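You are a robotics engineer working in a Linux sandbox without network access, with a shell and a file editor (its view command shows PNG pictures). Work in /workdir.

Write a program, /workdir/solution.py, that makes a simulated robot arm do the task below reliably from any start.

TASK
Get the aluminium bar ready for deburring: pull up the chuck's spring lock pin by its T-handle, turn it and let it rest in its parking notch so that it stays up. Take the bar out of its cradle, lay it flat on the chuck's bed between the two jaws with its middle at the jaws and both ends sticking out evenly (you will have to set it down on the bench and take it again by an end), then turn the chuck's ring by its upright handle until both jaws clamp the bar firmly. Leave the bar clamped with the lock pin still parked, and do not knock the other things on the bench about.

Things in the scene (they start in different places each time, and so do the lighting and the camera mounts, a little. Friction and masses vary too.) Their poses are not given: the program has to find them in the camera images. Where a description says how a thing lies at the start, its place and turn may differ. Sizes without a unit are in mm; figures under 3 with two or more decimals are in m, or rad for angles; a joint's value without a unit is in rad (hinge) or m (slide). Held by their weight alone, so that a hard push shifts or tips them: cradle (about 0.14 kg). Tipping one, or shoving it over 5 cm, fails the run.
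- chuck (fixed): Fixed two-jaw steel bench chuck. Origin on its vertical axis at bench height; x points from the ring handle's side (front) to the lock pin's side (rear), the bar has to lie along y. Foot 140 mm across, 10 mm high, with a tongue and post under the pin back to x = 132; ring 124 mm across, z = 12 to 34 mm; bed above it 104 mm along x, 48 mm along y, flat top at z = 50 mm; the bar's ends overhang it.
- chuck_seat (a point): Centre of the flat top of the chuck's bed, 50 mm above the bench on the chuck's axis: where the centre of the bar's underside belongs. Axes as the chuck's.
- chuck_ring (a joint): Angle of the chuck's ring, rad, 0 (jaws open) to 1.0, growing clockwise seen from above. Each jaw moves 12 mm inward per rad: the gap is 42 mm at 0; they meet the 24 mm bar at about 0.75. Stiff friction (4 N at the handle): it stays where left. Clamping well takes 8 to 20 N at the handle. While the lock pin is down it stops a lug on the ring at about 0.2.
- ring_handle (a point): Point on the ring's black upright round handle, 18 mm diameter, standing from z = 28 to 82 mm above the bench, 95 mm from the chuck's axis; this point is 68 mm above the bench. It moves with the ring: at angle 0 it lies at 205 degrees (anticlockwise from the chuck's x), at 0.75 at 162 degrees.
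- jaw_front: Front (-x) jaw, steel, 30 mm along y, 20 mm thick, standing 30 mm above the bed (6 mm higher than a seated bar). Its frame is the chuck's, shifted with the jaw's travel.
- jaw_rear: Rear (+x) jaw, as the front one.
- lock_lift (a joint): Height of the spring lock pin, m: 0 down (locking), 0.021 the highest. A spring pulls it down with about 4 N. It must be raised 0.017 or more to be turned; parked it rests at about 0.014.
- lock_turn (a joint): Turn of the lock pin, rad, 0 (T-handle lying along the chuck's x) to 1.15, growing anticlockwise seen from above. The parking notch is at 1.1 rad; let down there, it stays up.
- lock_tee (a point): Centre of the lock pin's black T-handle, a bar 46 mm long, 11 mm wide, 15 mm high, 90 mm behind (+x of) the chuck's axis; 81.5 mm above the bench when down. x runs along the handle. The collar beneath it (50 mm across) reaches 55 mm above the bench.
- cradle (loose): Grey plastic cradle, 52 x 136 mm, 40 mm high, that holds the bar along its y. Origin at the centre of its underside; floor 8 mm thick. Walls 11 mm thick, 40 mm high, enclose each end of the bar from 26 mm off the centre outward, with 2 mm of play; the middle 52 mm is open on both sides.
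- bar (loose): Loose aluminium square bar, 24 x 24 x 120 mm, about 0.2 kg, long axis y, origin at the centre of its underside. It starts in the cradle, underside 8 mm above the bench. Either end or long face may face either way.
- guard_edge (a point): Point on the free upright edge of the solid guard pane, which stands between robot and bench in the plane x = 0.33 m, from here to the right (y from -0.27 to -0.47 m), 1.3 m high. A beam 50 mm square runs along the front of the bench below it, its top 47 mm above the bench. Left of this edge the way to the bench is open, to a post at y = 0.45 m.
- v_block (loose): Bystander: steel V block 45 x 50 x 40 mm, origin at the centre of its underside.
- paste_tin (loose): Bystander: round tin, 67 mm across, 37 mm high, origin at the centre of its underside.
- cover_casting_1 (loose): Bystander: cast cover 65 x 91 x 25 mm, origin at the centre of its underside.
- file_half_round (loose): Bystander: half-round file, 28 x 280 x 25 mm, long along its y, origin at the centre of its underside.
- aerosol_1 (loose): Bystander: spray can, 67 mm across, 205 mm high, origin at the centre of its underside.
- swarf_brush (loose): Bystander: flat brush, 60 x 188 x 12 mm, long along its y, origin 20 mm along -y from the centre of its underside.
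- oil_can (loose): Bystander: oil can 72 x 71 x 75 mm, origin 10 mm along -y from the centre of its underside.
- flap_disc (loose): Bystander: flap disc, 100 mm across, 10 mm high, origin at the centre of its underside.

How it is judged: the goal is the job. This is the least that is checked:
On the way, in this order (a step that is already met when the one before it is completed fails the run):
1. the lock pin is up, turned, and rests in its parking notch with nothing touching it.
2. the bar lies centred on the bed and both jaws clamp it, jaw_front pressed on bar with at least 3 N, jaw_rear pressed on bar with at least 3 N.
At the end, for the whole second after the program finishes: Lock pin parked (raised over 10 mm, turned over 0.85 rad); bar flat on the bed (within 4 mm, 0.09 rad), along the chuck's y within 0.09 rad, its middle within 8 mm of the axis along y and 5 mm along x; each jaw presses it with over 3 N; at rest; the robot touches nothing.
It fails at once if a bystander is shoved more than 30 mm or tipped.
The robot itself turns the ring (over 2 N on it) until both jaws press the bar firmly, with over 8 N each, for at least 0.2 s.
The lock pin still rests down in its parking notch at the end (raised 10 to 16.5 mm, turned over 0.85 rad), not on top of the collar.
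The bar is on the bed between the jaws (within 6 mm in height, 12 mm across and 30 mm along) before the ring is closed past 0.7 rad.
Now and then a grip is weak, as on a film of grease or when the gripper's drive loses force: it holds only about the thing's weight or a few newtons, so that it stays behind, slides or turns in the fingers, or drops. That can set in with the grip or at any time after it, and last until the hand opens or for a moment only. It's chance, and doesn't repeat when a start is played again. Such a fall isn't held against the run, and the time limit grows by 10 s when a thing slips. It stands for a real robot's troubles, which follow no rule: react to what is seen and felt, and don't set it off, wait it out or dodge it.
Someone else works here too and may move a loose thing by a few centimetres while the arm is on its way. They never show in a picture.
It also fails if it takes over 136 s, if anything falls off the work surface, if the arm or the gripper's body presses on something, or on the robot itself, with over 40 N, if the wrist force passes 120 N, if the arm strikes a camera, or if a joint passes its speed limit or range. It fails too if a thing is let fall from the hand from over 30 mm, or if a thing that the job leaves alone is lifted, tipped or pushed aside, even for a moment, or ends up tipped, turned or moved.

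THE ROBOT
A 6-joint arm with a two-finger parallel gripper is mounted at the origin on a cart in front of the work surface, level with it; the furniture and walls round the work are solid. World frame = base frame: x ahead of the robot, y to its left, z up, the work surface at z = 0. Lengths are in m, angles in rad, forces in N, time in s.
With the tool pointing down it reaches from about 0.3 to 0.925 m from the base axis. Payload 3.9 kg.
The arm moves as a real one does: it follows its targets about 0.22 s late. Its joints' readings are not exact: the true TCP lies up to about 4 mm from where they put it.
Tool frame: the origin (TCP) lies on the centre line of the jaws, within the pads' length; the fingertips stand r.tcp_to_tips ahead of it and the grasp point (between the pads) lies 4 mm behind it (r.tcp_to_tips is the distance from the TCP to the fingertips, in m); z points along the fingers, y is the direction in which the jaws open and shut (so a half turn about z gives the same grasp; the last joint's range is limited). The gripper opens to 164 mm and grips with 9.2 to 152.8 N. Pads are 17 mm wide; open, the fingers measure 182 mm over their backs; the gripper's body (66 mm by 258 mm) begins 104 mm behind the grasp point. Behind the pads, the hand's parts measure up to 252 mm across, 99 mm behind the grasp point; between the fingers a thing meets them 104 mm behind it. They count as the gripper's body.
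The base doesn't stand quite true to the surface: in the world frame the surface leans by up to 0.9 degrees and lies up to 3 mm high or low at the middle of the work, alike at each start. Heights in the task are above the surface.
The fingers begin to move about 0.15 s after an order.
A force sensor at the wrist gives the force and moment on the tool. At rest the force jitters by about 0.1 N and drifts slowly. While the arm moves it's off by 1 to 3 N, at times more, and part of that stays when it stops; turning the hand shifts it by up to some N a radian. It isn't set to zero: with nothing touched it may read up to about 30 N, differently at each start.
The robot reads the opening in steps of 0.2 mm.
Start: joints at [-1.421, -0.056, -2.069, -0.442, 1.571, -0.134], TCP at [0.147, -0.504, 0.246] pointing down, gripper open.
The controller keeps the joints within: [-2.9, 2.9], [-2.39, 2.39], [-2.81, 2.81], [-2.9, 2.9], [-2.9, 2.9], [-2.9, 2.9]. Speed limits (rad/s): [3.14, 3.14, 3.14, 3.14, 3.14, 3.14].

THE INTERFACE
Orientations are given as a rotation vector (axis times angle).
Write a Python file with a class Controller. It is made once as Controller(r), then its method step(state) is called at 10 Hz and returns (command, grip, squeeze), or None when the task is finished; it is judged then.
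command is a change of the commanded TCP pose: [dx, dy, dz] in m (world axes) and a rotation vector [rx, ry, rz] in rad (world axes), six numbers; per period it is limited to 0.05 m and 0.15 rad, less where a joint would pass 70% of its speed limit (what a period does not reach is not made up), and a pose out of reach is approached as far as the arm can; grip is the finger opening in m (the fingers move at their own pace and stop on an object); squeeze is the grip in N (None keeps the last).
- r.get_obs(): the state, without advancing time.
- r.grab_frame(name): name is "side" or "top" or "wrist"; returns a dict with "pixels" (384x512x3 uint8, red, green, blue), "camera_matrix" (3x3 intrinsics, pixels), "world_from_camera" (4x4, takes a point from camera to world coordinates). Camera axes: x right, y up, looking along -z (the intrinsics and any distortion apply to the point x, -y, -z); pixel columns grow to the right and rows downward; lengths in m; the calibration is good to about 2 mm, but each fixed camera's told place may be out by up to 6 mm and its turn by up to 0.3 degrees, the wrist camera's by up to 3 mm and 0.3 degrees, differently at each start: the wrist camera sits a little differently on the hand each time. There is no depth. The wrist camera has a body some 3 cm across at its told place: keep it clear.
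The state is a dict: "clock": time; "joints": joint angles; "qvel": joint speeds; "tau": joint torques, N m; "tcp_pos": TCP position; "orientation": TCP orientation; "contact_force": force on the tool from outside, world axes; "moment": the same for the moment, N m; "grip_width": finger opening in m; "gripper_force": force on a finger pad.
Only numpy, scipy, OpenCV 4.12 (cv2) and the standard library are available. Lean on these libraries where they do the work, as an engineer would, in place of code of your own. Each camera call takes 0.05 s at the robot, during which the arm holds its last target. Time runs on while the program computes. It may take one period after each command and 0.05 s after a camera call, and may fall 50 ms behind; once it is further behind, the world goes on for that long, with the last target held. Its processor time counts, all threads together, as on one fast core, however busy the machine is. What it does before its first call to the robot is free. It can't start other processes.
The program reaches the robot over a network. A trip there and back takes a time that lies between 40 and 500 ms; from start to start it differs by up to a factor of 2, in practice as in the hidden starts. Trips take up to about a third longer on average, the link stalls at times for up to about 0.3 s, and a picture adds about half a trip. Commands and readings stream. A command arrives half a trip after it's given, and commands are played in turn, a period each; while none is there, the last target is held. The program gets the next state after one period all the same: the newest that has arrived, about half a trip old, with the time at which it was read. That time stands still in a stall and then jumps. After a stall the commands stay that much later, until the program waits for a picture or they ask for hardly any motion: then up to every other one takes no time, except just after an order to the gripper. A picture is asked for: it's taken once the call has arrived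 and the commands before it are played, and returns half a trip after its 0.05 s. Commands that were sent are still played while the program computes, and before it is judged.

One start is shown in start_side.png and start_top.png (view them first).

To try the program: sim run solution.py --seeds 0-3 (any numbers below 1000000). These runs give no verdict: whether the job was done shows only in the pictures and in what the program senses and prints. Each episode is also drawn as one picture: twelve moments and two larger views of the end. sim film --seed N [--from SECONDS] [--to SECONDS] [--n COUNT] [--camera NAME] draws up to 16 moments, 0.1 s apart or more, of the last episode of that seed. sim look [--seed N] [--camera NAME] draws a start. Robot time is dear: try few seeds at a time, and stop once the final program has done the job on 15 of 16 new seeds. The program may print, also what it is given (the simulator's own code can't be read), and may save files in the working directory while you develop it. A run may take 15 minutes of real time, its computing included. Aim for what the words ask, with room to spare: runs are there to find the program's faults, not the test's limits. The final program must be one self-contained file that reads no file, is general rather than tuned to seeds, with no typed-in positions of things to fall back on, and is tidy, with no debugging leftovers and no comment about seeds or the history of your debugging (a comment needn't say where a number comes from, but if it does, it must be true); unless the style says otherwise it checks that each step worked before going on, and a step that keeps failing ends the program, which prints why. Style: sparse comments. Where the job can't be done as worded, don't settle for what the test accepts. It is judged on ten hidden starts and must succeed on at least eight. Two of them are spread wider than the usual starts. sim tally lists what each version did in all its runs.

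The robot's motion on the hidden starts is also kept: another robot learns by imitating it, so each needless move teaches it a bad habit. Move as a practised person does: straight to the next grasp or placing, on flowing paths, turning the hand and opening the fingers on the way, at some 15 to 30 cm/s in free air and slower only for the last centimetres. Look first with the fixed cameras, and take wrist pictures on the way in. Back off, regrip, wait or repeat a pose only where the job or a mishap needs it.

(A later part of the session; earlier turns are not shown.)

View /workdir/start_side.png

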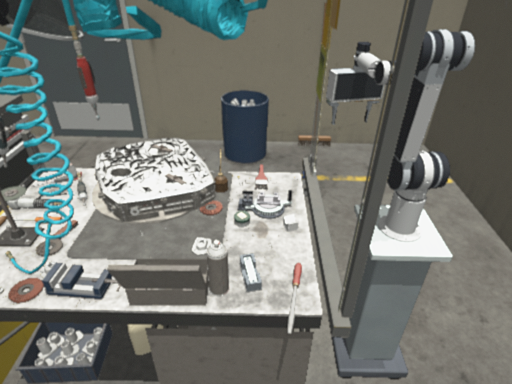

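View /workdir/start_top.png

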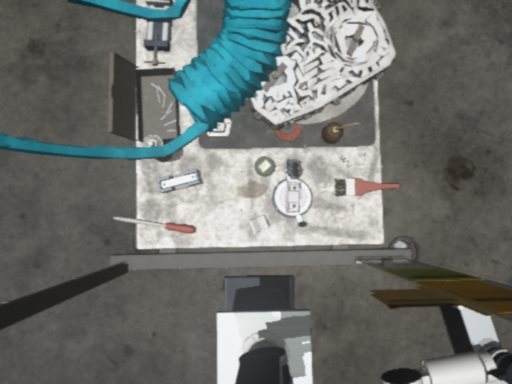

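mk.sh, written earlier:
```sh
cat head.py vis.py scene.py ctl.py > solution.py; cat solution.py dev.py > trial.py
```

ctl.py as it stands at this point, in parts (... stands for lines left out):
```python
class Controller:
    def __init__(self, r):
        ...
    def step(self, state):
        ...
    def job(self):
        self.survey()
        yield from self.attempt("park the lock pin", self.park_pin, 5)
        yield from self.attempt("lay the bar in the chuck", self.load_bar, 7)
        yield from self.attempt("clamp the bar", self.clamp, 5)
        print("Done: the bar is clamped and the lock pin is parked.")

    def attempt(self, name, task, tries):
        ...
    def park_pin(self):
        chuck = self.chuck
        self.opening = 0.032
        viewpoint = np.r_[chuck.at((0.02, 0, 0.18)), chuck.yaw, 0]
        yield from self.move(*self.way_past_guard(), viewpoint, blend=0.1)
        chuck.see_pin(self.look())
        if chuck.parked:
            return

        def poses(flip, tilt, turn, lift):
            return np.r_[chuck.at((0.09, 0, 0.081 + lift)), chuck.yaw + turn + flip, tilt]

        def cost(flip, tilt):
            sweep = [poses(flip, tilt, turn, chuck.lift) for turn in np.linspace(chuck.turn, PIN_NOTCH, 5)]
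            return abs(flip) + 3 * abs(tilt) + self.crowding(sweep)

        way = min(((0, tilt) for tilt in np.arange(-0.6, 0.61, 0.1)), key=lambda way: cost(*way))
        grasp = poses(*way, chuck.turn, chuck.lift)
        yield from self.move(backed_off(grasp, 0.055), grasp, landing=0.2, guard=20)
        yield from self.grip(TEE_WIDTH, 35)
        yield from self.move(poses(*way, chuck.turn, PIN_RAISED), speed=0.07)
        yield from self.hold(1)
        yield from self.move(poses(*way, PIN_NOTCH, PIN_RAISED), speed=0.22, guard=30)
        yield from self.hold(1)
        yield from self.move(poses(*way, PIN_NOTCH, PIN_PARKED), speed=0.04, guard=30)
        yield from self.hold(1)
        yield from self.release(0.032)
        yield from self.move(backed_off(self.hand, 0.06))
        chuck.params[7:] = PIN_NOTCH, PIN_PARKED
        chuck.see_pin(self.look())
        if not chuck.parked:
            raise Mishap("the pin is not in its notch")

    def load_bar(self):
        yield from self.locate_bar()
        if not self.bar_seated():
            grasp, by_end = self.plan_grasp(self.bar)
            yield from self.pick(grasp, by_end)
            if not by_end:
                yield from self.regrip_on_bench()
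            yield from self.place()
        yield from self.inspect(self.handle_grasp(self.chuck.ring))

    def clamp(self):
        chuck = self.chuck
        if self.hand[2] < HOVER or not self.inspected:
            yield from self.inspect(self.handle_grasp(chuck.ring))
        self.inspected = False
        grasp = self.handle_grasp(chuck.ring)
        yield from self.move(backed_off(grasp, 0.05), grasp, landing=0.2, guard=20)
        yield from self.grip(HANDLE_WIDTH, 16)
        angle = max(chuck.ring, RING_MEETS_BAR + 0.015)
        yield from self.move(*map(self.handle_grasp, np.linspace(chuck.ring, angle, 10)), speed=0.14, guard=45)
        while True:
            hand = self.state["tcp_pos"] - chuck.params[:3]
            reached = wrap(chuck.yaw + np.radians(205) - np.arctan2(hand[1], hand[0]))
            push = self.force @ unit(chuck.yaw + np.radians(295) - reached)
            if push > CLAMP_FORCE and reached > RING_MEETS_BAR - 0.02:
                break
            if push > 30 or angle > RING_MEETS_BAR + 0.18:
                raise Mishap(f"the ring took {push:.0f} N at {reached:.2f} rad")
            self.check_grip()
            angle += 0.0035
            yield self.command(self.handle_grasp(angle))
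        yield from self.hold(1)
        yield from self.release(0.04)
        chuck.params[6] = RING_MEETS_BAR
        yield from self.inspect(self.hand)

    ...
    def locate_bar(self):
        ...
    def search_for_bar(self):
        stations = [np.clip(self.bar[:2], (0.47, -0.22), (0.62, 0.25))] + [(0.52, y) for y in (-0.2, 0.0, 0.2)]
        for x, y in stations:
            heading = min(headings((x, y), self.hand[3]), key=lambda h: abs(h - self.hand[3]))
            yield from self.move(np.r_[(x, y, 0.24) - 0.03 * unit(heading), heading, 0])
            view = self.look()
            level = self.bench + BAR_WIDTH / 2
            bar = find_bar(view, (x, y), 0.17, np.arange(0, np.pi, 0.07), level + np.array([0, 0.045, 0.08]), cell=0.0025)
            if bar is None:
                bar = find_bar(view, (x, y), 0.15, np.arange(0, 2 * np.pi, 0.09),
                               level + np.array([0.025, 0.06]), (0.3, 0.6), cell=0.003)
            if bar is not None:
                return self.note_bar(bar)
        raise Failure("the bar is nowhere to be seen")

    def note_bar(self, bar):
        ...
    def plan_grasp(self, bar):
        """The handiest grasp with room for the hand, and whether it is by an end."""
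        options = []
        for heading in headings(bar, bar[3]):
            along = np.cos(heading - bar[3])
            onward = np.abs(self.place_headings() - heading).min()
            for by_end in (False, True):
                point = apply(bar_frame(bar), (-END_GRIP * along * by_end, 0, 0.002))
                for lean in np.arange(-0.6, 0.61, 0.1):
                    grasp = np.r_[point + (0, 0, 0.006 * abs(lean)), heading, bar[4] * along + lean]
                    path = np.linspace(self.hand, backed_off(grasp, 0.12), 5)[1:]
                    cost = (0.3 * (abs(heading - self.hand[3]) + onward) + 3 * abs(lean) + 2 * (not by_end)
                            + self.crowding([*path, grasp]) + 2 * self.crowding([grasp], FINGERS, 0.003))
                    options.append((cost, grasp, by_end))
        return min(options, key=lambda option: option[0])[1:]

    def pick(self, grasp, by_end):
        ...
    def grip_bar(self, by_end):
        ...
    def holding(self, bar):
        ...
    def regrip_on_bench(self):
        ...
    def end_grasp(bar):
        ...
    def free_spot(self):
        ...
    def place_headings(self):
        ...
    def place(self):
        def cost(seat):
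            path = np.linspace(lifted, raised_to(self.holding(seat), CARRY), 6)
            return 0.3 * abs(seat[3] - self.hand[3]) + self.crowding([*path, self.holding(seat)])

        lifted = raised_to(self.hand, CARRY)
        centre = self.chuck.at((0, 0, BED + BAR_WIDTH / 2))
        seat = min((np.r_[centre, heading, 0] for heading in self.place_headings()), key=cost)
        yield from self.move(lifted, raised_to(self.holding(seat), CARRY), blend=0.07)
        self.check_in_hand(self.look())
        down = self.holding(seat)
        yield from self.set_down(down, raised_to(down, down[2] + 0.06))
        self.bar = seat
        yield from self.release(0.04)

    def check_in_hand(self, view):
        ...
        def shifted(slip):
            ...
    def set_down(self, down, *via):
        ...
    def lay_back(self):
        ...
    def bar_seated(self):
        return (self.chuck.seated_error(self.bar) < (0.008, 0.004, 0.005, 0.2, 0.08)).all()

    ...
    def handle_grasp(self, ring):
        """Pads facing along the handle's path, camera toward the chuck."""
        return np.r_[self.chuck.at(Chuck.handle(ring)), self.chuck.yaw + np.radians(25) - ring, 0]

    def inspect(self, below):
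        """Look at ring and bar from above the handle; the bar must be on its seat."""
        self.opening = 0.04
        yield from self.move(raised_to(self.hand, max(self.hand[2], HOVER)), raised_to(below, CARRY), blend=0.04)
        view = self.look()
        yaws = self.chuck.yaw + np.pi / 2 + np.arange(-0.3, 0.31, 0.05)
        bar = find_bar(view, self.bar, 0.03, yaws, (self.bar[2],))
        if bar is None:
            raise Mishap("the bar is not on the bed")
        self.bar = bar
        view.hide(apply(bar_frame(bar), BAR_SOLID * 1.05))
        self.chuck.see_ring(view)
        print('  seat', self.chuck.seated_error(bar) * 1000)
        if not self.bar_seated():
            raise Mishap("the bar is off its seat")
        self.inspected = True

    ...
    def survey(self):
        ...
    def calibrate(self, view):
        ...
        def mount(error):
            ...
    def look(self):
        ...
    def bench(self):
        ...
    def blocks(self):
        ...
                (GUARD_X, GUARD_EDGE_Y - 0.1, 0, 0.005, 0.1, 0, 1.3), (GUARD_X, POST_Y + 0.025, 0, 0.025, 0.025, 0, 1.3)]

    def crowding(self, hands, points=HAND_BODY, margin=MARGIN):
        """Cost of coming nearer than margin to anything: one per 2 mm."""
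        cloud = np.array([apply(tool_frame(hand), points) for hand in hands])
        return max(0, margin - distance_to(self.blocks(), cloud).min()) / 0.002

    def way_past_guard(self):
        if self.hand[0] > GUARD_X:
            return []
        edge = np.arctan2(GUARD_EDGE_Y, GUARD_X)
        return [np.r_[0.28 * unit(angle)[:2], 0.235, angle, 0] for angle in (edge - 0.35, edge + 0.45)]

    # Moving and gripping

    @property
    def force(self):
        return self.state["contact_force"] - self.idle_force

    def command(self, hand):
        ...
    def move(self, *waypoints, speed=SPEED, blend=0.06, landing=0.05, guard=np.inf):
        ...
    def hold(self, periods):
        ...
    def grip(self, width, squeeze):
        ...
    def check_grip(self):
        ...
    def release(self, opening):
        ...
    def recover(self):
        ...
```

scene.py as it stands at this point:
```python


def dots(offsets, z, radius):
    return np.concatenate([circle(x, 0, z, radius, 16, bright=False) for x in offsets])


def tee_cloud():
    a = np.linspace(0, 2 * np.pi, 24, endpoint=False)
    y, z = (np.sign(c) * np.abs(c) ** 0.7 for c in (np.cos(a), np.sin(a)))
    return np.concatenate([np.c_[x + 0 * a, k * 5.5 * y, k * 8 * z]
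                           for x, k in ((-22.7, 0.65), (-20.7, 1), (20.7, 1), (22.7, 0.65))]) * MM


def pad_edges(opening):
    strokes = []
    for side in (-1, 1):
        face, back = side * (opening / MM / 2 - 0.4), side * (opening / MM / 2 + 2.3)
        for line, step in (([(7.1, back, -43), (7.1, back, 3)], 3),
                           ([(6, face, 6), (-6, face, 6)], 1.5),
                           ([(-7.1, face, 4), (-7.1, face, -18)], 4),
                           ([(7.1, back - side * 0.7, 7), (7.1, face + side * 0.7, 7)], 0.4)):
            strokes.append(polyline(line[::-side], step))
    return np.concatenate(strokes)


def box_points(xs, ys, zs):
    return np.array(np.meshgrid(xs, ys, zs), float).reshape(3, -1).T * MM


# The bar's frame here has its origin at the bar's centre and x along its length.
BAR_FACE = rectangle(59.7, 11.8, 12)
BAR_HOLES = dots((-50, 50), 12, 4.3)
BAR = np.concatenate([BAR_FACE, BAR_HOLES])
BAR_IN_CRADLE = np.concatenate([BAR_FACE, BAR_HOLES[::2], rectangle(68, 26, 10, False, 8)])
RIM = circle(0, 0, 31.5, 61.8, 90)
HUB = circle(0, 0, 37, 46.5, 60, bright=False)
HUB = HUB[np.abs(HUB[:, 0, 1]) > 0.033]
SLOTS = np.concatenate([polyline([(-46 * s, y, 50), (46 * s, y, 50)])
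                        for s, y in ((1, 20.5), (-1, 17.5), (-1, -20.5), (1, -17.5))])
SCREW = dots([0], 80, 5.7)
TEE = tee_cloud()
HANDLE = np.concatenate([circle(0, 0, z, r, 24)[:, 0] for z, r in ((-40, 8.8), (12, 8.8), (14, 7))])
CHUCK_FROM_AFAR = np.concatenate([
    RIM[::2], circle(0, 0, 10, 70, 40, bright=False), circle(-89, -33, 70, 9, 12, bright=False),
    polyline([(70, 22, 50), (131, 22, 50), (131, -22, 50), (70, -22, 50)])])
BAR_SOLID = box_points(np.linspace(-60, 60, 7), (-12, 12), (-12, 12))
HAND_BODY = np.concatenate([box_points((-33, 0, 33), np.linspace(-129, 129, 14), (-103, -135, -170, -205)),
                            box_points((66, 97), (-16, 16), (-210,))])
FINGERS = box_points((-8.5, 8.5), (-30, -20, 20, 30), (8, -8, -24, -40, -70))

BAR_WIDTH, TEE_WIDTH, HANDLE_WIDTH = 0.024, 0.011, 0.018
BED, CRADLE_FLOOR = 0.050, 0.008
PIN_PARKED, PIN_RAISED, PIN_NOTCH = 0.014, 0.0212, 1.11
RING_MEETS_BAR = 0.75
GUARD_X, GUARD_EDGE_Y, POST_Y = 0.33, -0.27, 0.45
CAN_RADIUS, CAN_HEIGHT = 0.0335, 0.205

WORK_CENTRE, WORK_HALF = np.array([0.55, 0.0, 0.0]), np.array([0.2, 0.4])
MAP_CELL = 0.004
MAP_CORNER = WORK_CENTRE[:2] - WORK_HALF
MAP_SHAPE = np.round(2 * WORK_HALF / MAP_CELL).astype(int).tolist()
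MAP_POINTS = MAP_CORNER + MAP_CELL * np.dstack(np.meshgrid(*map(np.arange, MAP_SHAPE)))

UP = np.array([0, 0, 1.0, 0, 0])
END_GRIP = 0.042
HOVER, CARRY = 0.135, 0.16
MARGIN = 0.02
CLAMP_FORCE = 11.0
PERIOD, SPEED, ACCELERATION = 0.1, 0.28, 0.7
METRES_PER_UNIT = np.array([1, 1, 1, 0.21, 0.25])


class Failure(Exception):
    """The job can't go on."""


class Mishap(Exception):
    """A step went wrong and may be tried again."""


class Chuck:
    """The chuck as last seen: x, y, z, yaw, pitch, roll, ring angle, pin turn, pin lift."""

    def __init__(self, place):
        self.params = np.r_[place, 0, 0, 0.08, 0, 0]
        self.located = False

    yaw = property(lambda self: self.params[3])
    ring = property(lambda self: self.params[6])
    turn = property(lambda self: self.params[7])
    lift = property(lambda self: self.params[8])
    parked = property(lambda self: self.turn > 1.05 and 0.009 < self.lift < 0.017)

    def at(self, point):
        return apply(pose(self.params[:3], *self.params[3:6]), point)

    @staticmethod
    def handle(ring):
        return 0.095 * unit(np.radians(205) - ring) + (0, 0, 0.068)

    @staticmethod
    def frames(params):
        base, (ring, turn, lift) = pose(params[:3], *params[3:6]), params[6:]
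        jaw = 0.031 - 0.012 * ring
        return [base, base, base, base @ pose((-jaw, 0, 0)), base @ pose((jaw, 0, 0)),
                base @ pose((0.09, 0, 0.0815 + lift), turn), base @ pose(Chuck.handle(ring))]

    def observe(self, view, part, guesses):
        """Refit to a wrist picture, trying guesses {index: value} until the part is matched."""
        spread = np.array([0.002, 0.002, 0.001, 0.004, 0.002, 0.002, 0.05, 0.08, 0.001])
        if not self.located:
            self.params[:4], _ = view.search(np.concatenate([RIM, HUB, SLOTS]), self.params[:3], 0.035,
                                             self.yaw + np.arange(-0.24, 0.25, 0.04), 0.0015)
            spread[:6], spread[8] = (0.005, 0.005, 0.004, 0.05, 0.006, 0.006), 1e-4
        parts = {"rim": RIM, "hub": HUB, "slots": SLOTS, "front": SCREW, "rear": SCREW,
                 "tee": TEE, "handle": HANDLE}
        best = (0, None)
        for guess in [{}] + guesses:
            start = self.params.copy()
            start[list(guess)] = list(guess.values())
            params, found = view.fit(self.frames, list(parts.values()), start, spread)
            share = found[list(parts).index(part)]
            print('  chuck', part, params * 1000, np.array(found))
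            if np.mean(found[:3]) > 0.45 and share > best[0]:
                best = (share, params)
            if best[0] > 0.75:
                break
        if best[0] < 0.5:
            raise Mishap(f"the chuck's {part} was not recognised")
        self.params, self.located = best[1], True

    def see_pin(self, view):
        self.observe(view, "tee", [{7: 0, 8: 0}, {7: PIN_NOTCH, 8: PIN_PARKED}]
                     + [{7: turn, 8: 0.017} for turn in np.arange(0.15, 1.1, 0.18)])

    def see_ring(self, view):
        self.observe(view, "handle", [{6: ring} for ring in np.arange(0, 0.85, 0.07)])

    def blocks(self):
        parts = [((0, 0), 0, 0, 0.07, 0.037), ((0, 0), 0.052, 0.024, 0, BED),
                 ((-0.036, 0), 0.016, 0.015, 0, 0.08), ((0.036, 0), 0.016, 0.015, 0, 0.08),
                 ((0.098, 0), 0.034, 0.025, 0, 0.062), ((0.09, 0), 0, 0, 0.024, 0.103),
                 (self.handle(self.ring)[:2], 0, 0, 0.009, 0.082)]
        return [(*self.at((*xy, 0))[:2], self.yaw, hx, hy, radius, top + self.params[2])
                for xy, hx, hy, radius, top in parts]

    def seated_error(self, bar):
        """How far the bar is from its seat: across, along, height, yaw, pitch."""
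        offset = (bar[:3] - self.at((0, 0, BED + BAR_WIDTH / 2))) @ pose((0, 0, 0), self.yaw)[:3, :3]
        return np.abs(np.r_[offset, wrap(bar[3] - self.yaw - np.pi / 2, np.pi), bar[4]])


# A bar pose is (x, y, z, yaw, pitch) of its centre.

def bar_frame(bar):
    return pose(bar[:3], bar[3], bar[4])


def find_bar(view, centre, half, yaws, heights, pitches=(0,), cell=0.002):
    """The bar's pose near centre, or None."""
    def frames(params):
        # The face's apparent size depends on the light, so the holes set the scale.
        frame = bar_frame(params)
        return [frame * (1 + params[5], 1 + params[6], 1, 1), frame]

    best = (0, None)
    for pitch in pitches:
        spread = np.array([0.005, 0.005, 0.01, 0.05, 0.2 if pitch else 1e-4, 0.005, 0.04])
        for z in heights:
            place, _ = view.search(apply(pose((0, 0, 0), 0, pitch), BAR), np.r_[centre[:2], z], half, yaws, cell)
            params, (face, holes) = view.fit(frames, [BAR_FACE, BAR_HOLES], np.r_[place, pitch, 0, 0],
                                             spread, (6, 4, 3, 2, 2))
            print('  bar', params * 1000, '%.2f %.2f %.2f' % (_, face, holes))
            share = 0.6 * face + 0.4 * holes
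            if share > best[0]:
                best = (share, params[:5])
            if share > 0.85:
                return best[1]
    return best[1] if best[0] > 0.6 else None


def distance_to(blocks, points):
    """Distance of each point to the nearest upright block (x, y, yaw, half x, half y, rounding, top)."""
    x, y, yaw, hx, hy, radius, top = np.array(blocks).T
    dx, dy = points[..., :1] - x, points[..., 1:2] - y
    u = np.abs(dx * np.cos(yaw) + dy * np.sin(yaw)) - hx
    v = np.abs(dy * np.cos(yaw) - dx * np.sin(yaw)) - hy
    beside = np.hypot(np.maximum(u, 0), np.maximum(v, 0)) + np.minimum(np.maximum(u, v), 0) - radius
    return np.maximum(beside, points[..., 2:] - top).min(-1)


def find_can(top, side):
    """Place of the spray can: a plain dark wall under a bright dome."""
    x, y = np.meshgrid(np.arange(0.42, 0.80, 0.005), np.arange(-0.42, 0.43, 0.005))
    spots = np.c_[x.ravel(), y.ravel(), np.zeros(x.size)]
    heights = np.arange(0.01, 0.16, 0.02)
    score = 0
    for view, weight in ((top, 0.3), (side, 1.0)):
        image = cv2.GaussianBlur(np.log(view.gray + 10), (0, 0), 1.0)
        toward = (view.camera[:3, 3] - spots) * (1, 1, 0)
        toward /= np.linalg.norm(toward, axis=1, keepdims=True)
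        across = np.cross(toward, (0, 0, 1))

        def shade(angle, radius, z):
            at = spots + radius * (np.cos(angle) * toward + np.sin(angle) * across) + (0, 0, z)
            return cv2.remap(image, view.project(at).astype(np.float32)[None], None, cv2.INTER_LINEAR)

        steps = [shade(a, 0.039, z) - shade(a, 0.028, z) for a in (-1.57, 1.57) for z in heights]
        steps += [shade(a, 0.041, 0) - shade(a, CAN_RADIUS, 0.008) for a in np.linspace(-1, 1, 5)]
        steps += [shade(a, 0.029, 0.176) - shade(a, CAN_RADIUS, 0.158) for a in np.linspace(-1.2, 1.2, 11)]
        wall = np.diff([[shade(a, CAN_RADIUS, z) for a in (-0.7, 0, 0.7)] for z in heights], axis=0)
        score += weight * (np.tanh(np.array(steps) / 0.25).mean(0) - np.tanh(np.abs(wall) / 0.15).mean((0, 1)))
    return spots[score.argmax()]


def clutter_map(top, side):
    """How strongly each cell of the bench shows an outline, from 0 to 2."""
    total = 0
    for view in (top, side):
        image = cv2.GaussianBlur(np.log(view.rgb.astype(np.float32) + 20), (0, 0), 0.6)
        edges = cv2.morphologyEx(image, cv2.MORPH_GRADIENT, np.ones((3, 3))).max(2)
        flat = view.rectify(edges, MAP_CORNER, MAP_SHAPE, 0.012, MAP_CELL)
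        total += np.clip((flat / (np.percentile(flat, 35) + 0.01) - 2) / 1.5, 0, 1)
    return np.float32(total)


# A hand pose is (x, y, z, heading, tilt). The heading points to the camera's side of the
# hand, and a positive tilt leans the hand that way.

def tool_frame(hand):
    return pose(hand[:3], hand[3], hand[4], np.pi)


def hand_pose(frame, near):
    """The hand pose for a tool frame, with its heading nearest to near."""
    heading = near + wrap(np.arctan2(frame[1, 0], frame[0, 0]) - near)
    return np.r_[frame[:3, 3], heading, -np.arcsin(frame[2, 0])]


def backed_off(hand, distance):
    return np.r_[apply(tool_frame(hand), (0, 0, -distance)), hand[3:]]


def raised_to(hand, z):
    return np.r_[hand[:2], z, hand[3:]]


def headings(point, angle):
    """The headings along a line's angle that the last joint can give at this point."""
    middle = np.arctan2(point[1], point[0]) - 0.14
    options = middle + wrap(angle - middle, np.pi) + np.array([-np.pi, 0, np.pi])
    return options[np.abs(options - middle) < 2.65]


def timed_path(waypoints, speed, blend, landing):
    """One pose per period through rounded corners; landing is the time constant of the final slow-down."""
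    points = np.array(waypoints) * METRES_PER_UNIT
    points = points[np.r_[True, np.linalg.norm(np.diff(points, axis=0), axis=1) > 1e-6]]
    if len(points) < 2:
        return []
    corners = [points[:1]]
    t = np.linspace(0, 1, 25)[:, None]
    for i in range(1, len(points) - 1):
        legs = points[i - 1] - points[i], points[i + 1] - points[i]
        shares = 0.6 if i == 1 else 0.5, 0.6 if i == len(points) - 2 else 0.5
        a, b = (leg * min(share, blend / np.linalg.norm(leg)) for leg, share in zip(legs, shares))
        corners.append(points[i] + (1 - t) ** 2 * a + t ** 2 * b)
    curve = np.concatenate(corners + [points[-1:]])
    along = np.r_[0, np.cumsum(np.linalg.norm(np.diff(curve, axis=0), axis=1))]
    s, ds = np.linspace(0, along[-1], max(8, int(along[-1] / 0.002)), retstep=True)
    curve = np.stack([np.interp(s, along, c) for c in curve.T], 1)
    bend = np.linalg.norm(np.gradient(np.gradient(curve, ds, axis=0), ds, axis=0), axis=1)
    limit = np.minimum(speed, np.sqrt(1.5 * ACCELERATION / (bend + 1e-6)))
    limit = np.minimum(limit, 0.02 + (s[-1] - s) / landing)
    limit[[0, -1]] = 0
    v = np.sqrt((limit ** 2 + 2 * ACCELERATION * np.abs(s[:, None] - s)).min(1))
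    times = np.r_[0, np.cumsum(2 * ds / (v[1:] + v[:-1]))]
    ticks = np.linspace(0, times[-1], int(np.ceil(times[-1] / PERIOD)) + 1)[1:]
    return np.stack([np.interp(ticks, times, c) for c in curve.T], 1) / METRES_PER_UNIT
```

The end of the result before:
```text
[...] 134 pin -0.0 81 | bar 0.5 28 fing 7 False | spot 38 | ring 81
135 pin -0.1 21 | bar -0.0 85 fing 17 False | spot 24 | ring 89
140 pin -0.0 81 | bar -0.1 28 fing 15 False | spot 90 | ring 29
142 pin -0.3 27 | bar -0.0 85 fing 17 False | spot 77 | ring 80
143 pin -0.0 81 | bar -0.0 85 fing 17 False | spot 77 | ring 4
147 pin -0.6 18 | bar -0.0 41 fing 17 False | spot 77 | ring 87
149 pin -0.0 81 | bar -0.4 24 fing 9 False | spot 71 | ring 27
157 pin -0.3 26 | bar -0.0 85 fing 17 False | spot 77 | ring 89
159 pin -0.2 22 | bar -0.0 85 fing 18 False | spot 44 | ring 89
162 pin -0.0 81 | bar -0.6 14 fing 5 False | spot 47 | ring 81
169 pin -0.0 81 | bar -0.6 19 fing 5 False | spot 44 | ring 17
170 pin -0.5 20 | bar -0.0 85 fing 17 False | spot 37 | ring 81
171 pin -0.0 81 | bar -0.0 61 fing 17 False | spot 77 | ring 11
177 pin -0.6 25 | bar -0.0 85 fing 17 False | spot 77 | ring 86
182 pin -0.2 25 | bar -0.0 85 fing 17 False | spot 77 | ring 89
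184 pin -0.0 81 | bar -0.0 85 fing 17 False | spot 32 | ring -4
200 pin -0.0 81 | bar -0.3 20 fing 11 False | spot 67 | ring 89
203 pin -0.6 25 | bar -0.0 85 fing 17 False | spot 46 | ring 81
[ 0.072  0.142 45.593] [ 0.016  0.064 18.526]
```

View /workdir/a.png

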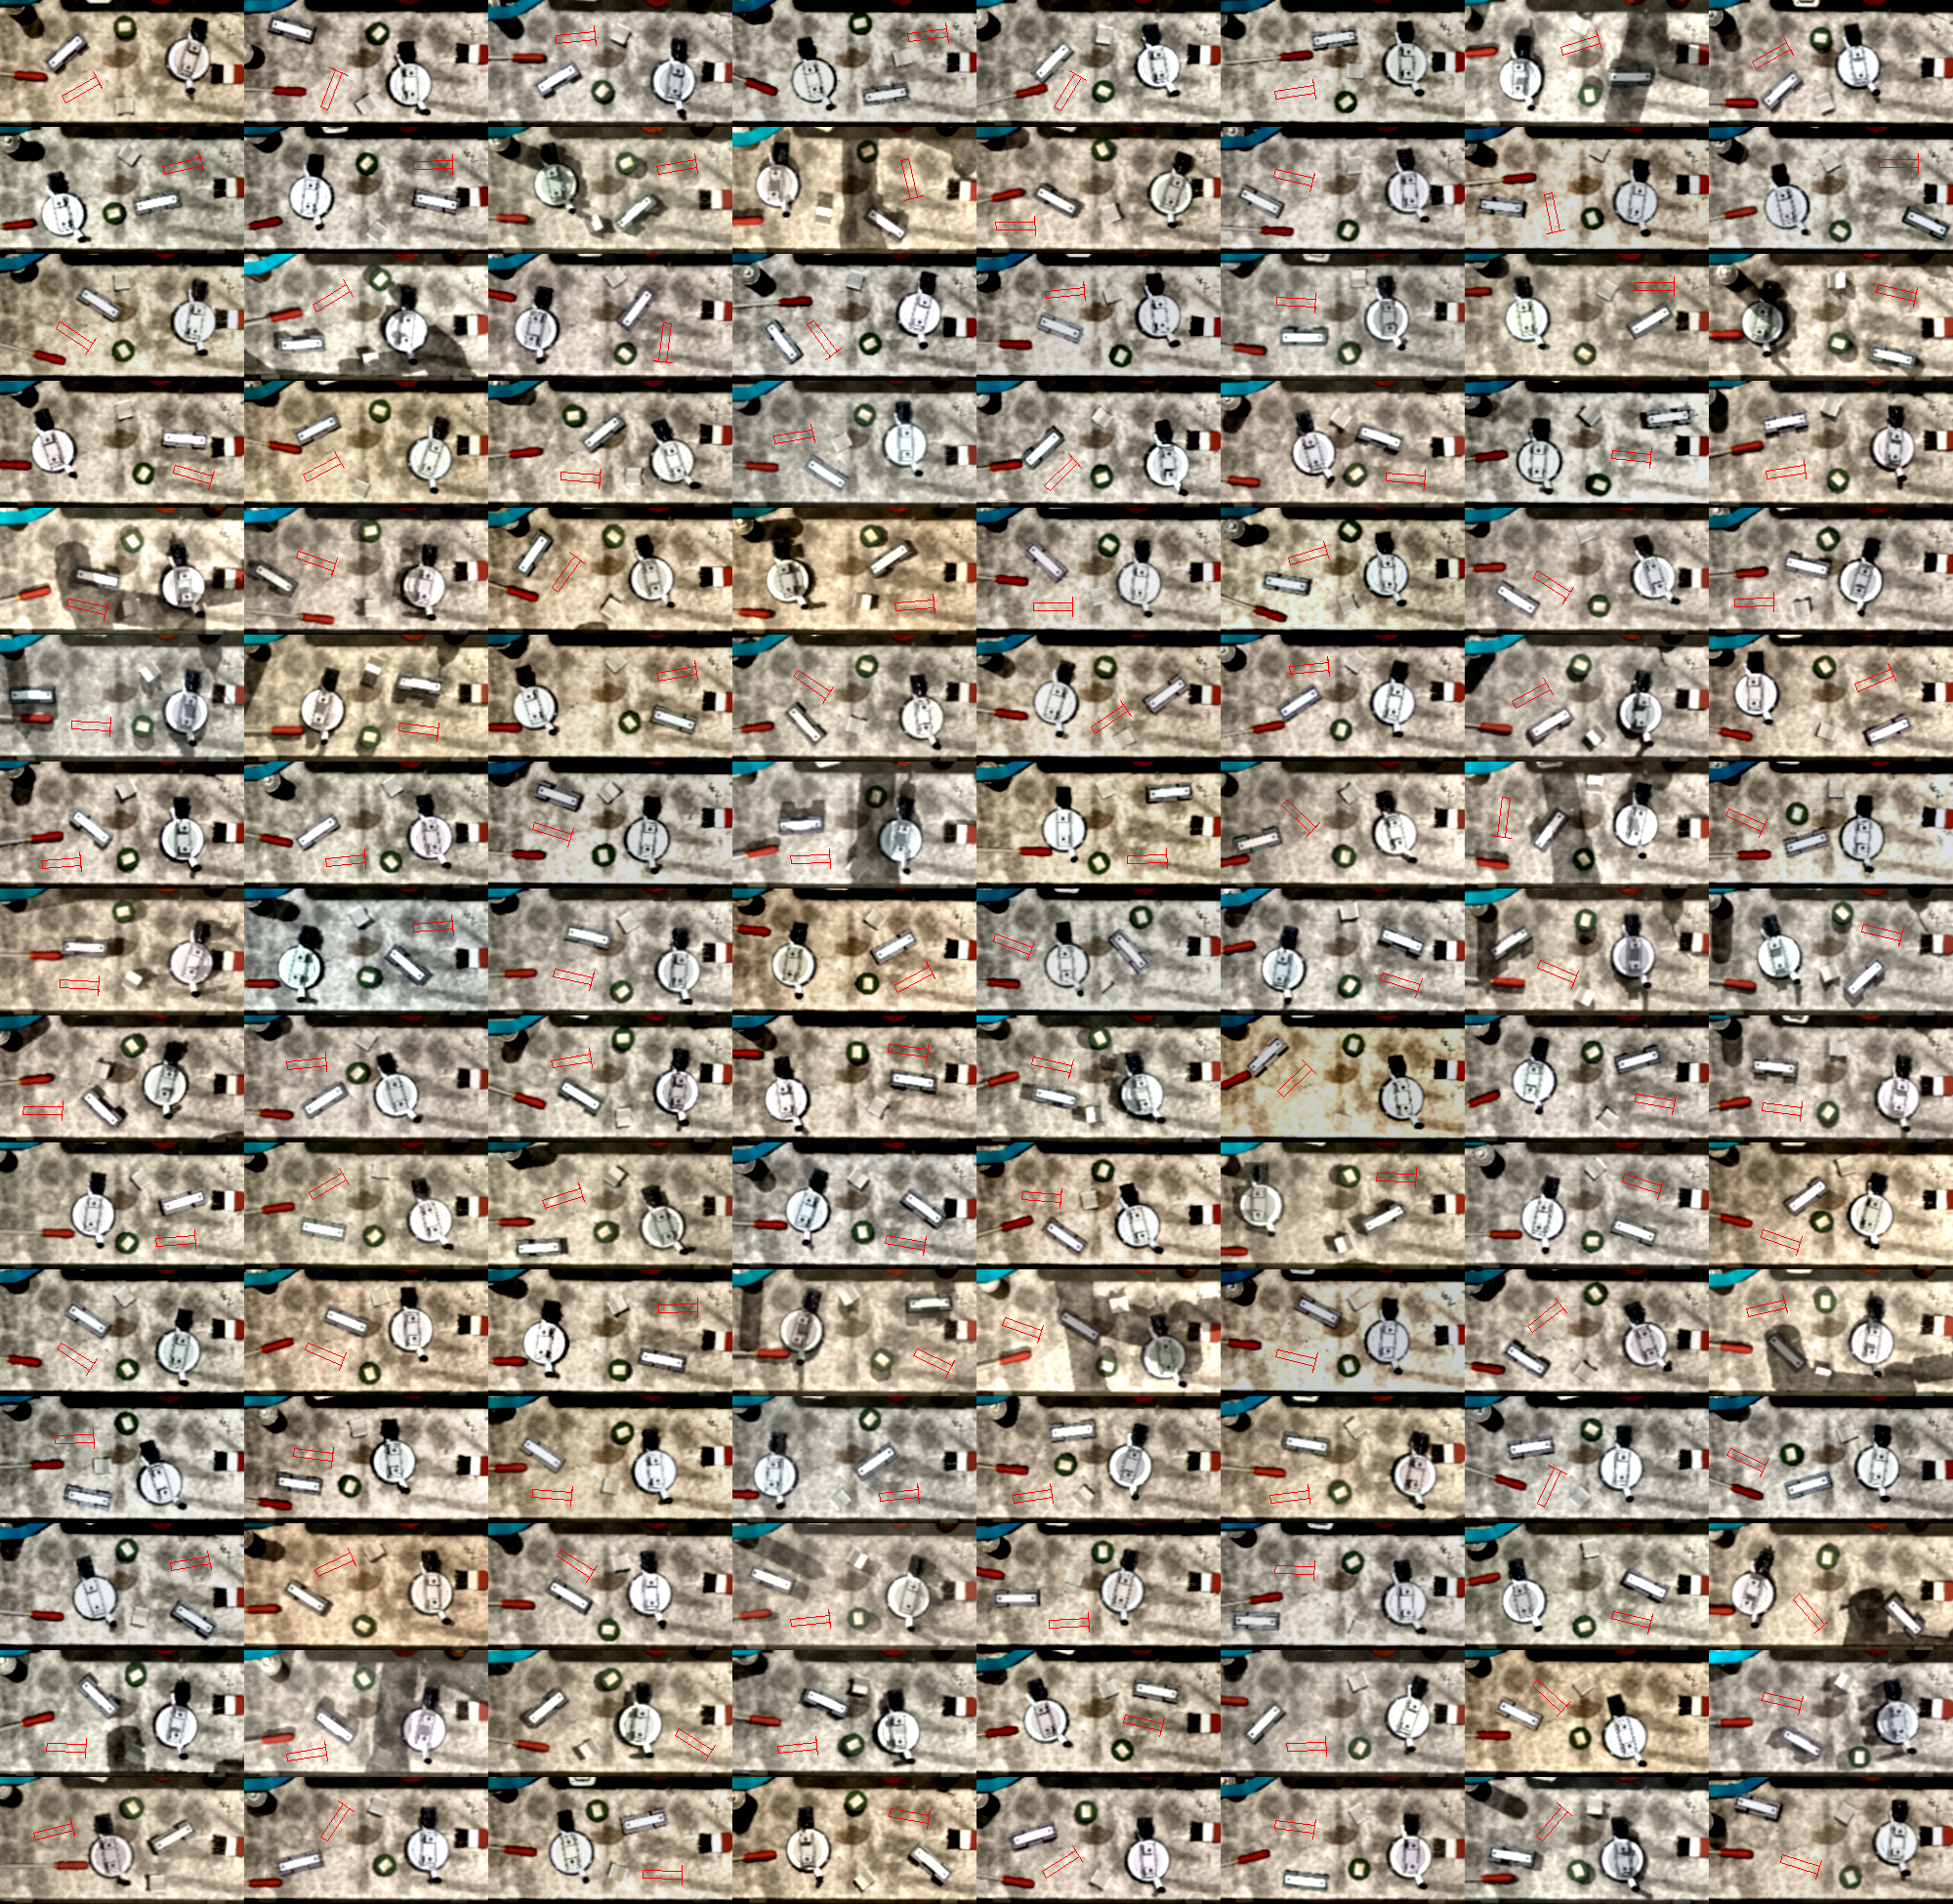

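```bash
cd /workdir; python3 - <<'E'
def sub(s,a,b):
    assert s.count(a)==1,(a,s.count(a)); return s.replace(a,b)
s=open('ctl.py').read()
s=sub(s,'''        yield from self.attempt("clamp''','''        if not self.chuck.parked:
            yield from self.attempt("park the lock pin", self.park_pin, 3)
        yield from self.attempt("clamp''')
a=s.index("        def poses(flip");b=s.index("        yield from self.release(0.032)")
s=s[:a]+'''        def stages(tilt):
            steps = [(chuck.turn, chuck.lift), *((turn, PIN_RAISED) for turn in np.linspace(chuck.turn, PIN_NOTCH, 6)),
                     (PIN_NOTCH, PIN_PARKED)]
            return [np.r_[chuck.at((0.09, 0, 0.082 + lift)), chuck.yaw + turn, tilt] for turn, lift in steps]

        tilt = min(TILTS, key=lambda tilt: 4 * abs(tilt) + self.crowding(stages(tilt)))
        grasp, raised, *_, turned, lowered = stages(tilt)
        yield from self.move(backed_off(grasp, 0.055), grasp, landing=0.2, guard=20)
        yield from self.grip(TEE_WIDTH, 35)
        yield from self.move(raised, speed=0.07)
        yield from self.hold(1)
        yield from self.move(turned, speed=0.22, guard=35)
        yield from self.hold(1)
        yield from self.move(lowered, speed=0.04, guard=35)
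        yield from self.hold(1)
'''+s[b:]
s=sub(s,"for lean in np.arange(-0.6, 0.61, 0.1):","for lean in TILTS:")
s=sub(s,'''        self.check_in_hand(self.look())
''','''        view = self.look()
        self.check_in_hand(view)
        view.hide(apply(view.tool @ self.in_hand, 1.05 * BAR_SOLID))
        self.chuck.see_pin(view)
        seat[:3] = self.chuck.at((0, 0, BED + BAR_WIDTH / 2))
''')
s=sub(s,"        self.opening = 0.032\n        viewpoint","        self.opening, self.inspected = 0.032, False\n        viewpoint")
s=sub(s,"if self.hand[2] < HOVER or not self.inspected:","if not self.inspected:")
s=sub(s,'''        return np.r_[self.chuck.at(Chuck.handle(ring)), self.chuck.yaw + np.radians(25) - ring, 0]
''','''        return np.r_[self.chuck.at(Chuck.handle(ring)), self.chuck.yaw + np.radians(25) - ring + self.skew, 0]

    def plan_turn(self):
        """Skew the hand on the handle only as far as room for it requires."""
        self.skew = 0
        sweep = np.array([self.handle_grasp(ring) for ring in np.linspace(self.chuck.ring, 0.85, 5)])
        self.skew = min(np.arange(-0.6, 0.61, 0.1), key=lambda skew: abs(skew) + self.crowding(sweep + (0, 0, 0, skew, 0)))
''')
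s=sub(s,'''            yield from self.place()
''','''            yield from self.place()
        self.plan_turn()
''')
s=sub(s,"self.move(*self.way_past_guard(), viewpoint, blend=0.1)","self.move(*self.way_past_guard(viewpoint), blend=0.1)")
a=s.index("    def way_past_guard");b=s.index("    # Moving and")
s=s[:a]+'''    def way_past_guard(self, goal):
        """Waypoints to the goal, swinging in close to the base if the pane is still in the way."""
        if self.hand[0] > GUARD_X:
            return [goal]
        edge = np.arctan2(GUARD_EDGE_Y, GUARD_X)
        before, *after = (np.r_[0.275 * unit(edge + a)[:2], 0.235, edge + a, 0] for a in (-0.35, 0.45, 0.6, 0.75))
        return [before, min(after, key=lambda via: self.crowding(np.linspace(via, goal, 10), margin=0.04)), goal]

'''+s[b:]
s=sub(s,"(0.008, 0.004, 0.005, 0.2, 0.08)","(0.008, 0.005, 0.005, 0.2, 0.08)")
open('ctl.py','w').write(s)
s=open('scene.py').read()
s=sub(s,"MARGIN = 0.02\n","MARGIN = 0.02\nTILTS = np.linspace(-0.6, 0.6, 13)\n")
open('scene.py','w').write(s)
E
sh mk.sh; for s in 111 134 162 184; do sim run trial.py --seeds $s; done
```

```text
seed 111: ran (38.33 s, 0.95 s of it while the program computed)
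  peaks (forces smoothed over 0.04 s; joint_speed as a share of its limit): {'wrist_N': 35.3, 'joint_speed': 0.54}
  printed:
      calib [-1.297 -1.045 -1.204 -1.531  0.32  -0.197] 0.859375
      survey [ 0.565  0.249  0.    -0.1  ] 0.73 [ 0.448 -0.078  0.02   0.99   0.   ] 0.76 [0.705 0.335 0.   ]
      chuck tee [560.236 255.254  -1.407 -75.272   1.331  -2.129  56.496  -0.449   0.002] [0.862 0.667 1.    0.625 1.    0.877 0.   ]
      chuck tee [ 560.572  255.168   -1.219  -75.553    1.622   -2.09    56.496 1116.901   14.062] [0.786 0.692 0.399 0.    0.    0.891 0.   ]
      bar [443.397 -74.839  17.459 965.389   0.     -0.378  -6.741] 0.64 1.00 1.00
      touch -0.7550523055079861
      in hand [ 0.241 -0.278  0.167 -0.559 -1.411] 0.62 1.0
      chuck tee [ 559.857  254.308   -1.149  -76.063    2.41    -1.615   17.684 1126.812   14.588] [0.838 0.7   1.    1.    1.    0.892 1.   ]
      touch -0.054710258367382525
      bar [ 559.222  254.604   60.435 1495.869    0.      -2.176  -13.172] 0.88 0.92 1.00
      chuck handle [ 559.815  254.897   -1.058  -76.337    3.139   -1.684   17.791 1126.812   14.588] [0.921 0.875 1.    1.    1.    0.    1.   ]
      seat [0.764 0.441 0.507 1.41  0.   ]
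      bar [ 560.566  255.294   61.467 1493.942    0.      -1.381  -26.521] 0.74 0.92 1.00
      chuck handle [ 560.555  255.484   -0.595  -76.417    3.573   -2.258  755.435 1126.812   14.588] [0.882 0.882 1.    1.    1.    0.    1.   ]
      seat [0.196 0.329 0.063 0.437 0.   ]
    Done: the bar is clamped and the lock pin is parked.
    d/run_1799217209153.pkl
seed 111 drawn, picture: /workdir/pics/film_7_111.png
1 run
seed 134: ran (38.63 s, 1.5 s of it while the program computed)
  peaks (forces smoothed over 0.04 s; joint_speed as a share of its limit): {'wrist_N': 31.95, 'joint_speed': 0.35}
  printed:
      calib [ 1.271 -3.315 -0.432  2.968  0.193 -1.129] 0.90625
      survey [ 0.526 -0.111  0.     0.2  ] 0.75 [0.598 0.249 0.02  2.52  0.   ] 0.64 [0.685 0.295 0.   ]
      chuck tee [ 523.29  -103.211   -3.178  230.385    3.856    0.922   52.595    0.14     0.002] [0.969 0.963 1.    1.    1.    0.982 0.   ]
      chuck tee [ 523.991 -103.862   -1.907  229.02     4.706    1.439   58.231 1112.681   13.973] [0.975 1.    1.    0.    0.417 0.962 0.   ]
      bar [ 598.671  255.505   18.565 2534.936    0.      -2.104    2.942] 0.90 1.00 1.00
      touch 0.45737357495978515
      in hand [ 1.239  0.087  0.345  1.762 -2.344] 0.66 1.0
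      chuck tee [ 523.834 -104.459   -2.427  228.817    5.52     1.81    55.075 1108.55    14.475] [0.81 1.   0.7  1.   1.   0.71 1.  ]
      chuck tee [ 523.77  -104.502   -2.733  228.72     5.405    1.838   54.614  -39.089    0.034] [0.825 1.    0.7   1.    1.    0.017 1.   ]
      chuck tee [ 523.833 -104.46    -2.434  228.831    5.519    1.808   55.076 1108.381   14.492] [0.81 1.   0.7  1.   1.   0.71 1.  ]
      chuck tee [ 523.751 -104.509   -2.788  228.709    5.332    1.85    54.436   91.195   16.963] [0.825 1.    0.7   1.    1.    0.113 1.   ]
      chuck tee [ 523.758 -104.509   -2.782  228.718    5.354    1.866   54.537  360.467   16.984] [0.825 1.    0.7   1.    1.    0.129 1.   ]
      chuck tee [ 523.766 -104.503   -2.748  228.88     5.408    1.826   54.734  546.923   17.   ] [0.825 1.    0.7   1.    1.    0.177 1.   ]
      chuck tee [ 523.801 -104.486   -2.616  228.73     5.487    1.854   54.851  736.084   17.224] [0.825 1.    0.7   1.    1.    0.175 1.   ]
      chuck tee [ 523.685 -104.533   -3.073  230.568    5.241    1.485   55.587 1088.972   16.254] [0.841 1.    0.7   1.    1.    0.694 1.   ]
      chuck tee [ 523.676 -104.536   -3.106  230.43     5.203    1.494   55.369 1100.074   16.183] [0.841 1.    0.7   1.    1.    0.694 1.   ]
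      touch -0.2816056375119433
      bar [ 522.95  -104.455   58.31  1790.692   -0.      -1.777  -37.034] 0.76 0.96 1.00
      chuck handle [ 522.658 -103.345   -3.177  227.332    6.281    2.13    54.91  1108.55    14.475] [0.867 0.938 0.984 1.    1.    0.    1.   ]
      seat [0.355 1.016 0.512 7.437 0.   ]
      bar [ 523.465 -103.581   59.001 1799.902   -0.      -2.035  -32.85 ] 0.82 1.00 1.00
      chuck handle [ 522.667 -102.595   -3.145  228.492    6.924    2.35   754.342 1108.55    14.475] [0.914 0.944 1.    1.    1.    0.    1.   ]
      seat [0.126 0.995 0.147 0.614 0.   ]
    Done: the bar is clamped and the lock pin is parked.
    d/run_1799217276067.pkl
seed 134 drawn, picture: /workdir/pics/film_8_134.png
1 run
seed 162: stopped at 16.68 s: the force at the wrist passed 120 N (16.68 s, 0.8 s of it while the program computed)
  peaks (forces smoothed over 0.04 s; joint_speed as a share of its limit): {'wrist_N': 120.05, 'joint_speed': 0.33}
  printed:
      calib [ 0.706 -4.267 -1.565  2.502  0.327 -1.875] 0.78125
      survey [ 0.529 -0.114  0.     0.1  ] 0.72 [0.568 0.264 0.02  2.16  0.   ] 0.63 [0.665 0.33  0.   ]
      chuck tee [ 532.688 -118.663   -3.577   32.527   -0.193    0.814   46.306    1.042    0.003] [0.985 0.733 1.    1.    1.    0.965 0.   ]
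      chuck tee [ 534.048 -118.705   -2.849   32.47     0.574    1.068   53.579 1110.827   13.826] [0.95  0.667 1.    0.    0.625 0.962 0.   ]
      bar [ 573.399  257.129   17.911 2171.788    0.      -0.859   -3.002] 0.91 0.99 1.00
seed 162 drawn, picture: /workdir/pics/film_9_162.png
1 run
seed 184: ran (38.66 s, 0.7 s of it while the program computed)
  peaks (forces smoothed over 0.04 s; joint_speed as a share of its limit): {'wrist_N': 28.22, 'joint_speed': 0.32}
  printed:
      calib [ 0.172 -2.326 -1.527  3.2    1.067 -0.59 ] 0.890625
      survey [ 0.484 -0.168  0.     0.2  ] 0.69 [0.574 0.09  0.02  0.99  0.   ] 0.75 [0.685 0.33  0.   ]
      chuck tee [ 472.918 -176.719   -3.287  153.042    3.002    1.932   44.546    9.15     0.002] [0.933 0.741 1.    0.208 0.875 0.964 0.   ]
      chuck tee [ 474.167 -177.202   -2.668  153.57     3.911    2.069   28.95  1108.574   13.849] [0.976 0.933 1.    0.    0.875 0.945 0.   ]
      bar [ 565.642   79.132   18.394 1021.358    0.      -0.399  -13.569] 0.93 1.00 1.00
      touch 1.3531194103649362
      in hand [ 0.64   0.134  0.167 -0.644 -0.82 ] 0.6 1.0
      chuck tee [ 474.224 -176.951   -2.586  154.545    4.74     2.451   29.055 1103.887   14.62 ] [0.873 1.    0.7   0.812 0.909 0.726 1.   ]
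      chuck tee [ 474.158 -177.007   -3.042  154.586    4.449    2.423   28.661  -70.557   -0.115] [0.889 1.    0.68  0.812 0.909 0.155 1.   ]
      chuck tee [ 474.217 -176.955   -2.62   154.627    4.723    2.435   29.078 1103.866   14.708] [0.873 1.    0.7   0.812 0.909 0.726 1.   ]
      chuck tee [ 474.177 -177.014   -2.92   153.043    4.431    2.722   27.481   49.391   17.307] [0.889 1.    0.68  0.812 0.909 0.29  1.   ]
      chuck tee [ 474.157 -177.012   -3.017  154.145    4.41     2.494   28.268  297.135   16.979] [0.889 1.    0.68  0.812 0.909 0.175 1.   ]
      chuck tee [ 474.164 -177.011   -3.003  154.108    4.425    2.533   28.316  551.864   17.051] [0.889 1.    0.68  0.812 0.909 0.206 1.   ]
      chuck tee [ 474.165 -177.005   -2.99   154.667    4.513    2.402   28.824  758.376   16.986] [0.889 1.    0.7   0.812 0.909 0.222 1.   ]
      chuck tee [ 474.099 -177.01    -3.261  156.512    4.253    2.071   29.805 1088.806   16.375] [0.905 1.    0.68  0.812 0.818 0.742 1.   ]
      chuck tee [ 474.091 -177.01    -3.283  156.373    4.211    2.077   29.583 1099.062   16.326] [0.905 1.    0.68  0.812 0.818 0.742 1.   ]
      touch 2.171754867087039
      bar [ 473.89  -177.117   58.323 1723.497    0.      -1.843  -23.569] 0.73 0.94 1.00
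      chuck handle [ 473.28  -176.518   -3.577  154.206    4.833    2.617   29.806 1073.637   15.863] [0.905 1.    1.    0.875 1.    0.865 1.   ]
      seat [0.212 0.523 0.099 1.506 0.   ]
      bar [ 473.381 -176.584   58.493 1723.793   -0.      -1.386  -33.271] 0.74 0.99 1.00
      chuck handle [ 472.668 -176.083   -3.289  154.087    5.893    2.863  757.41  1073.637   15.863] [0.855 0.944 0.844 1.    1.    0.    1.   ]
      seat [0.262 0.426 0.217 1.09  0.   ]
    Done: the bar is clamped and the lock pin is parked.
    d/run_1799217366674.pkl
seed 184 drawn, picture: /workdir/pics/film_10_184.png
1 run
```

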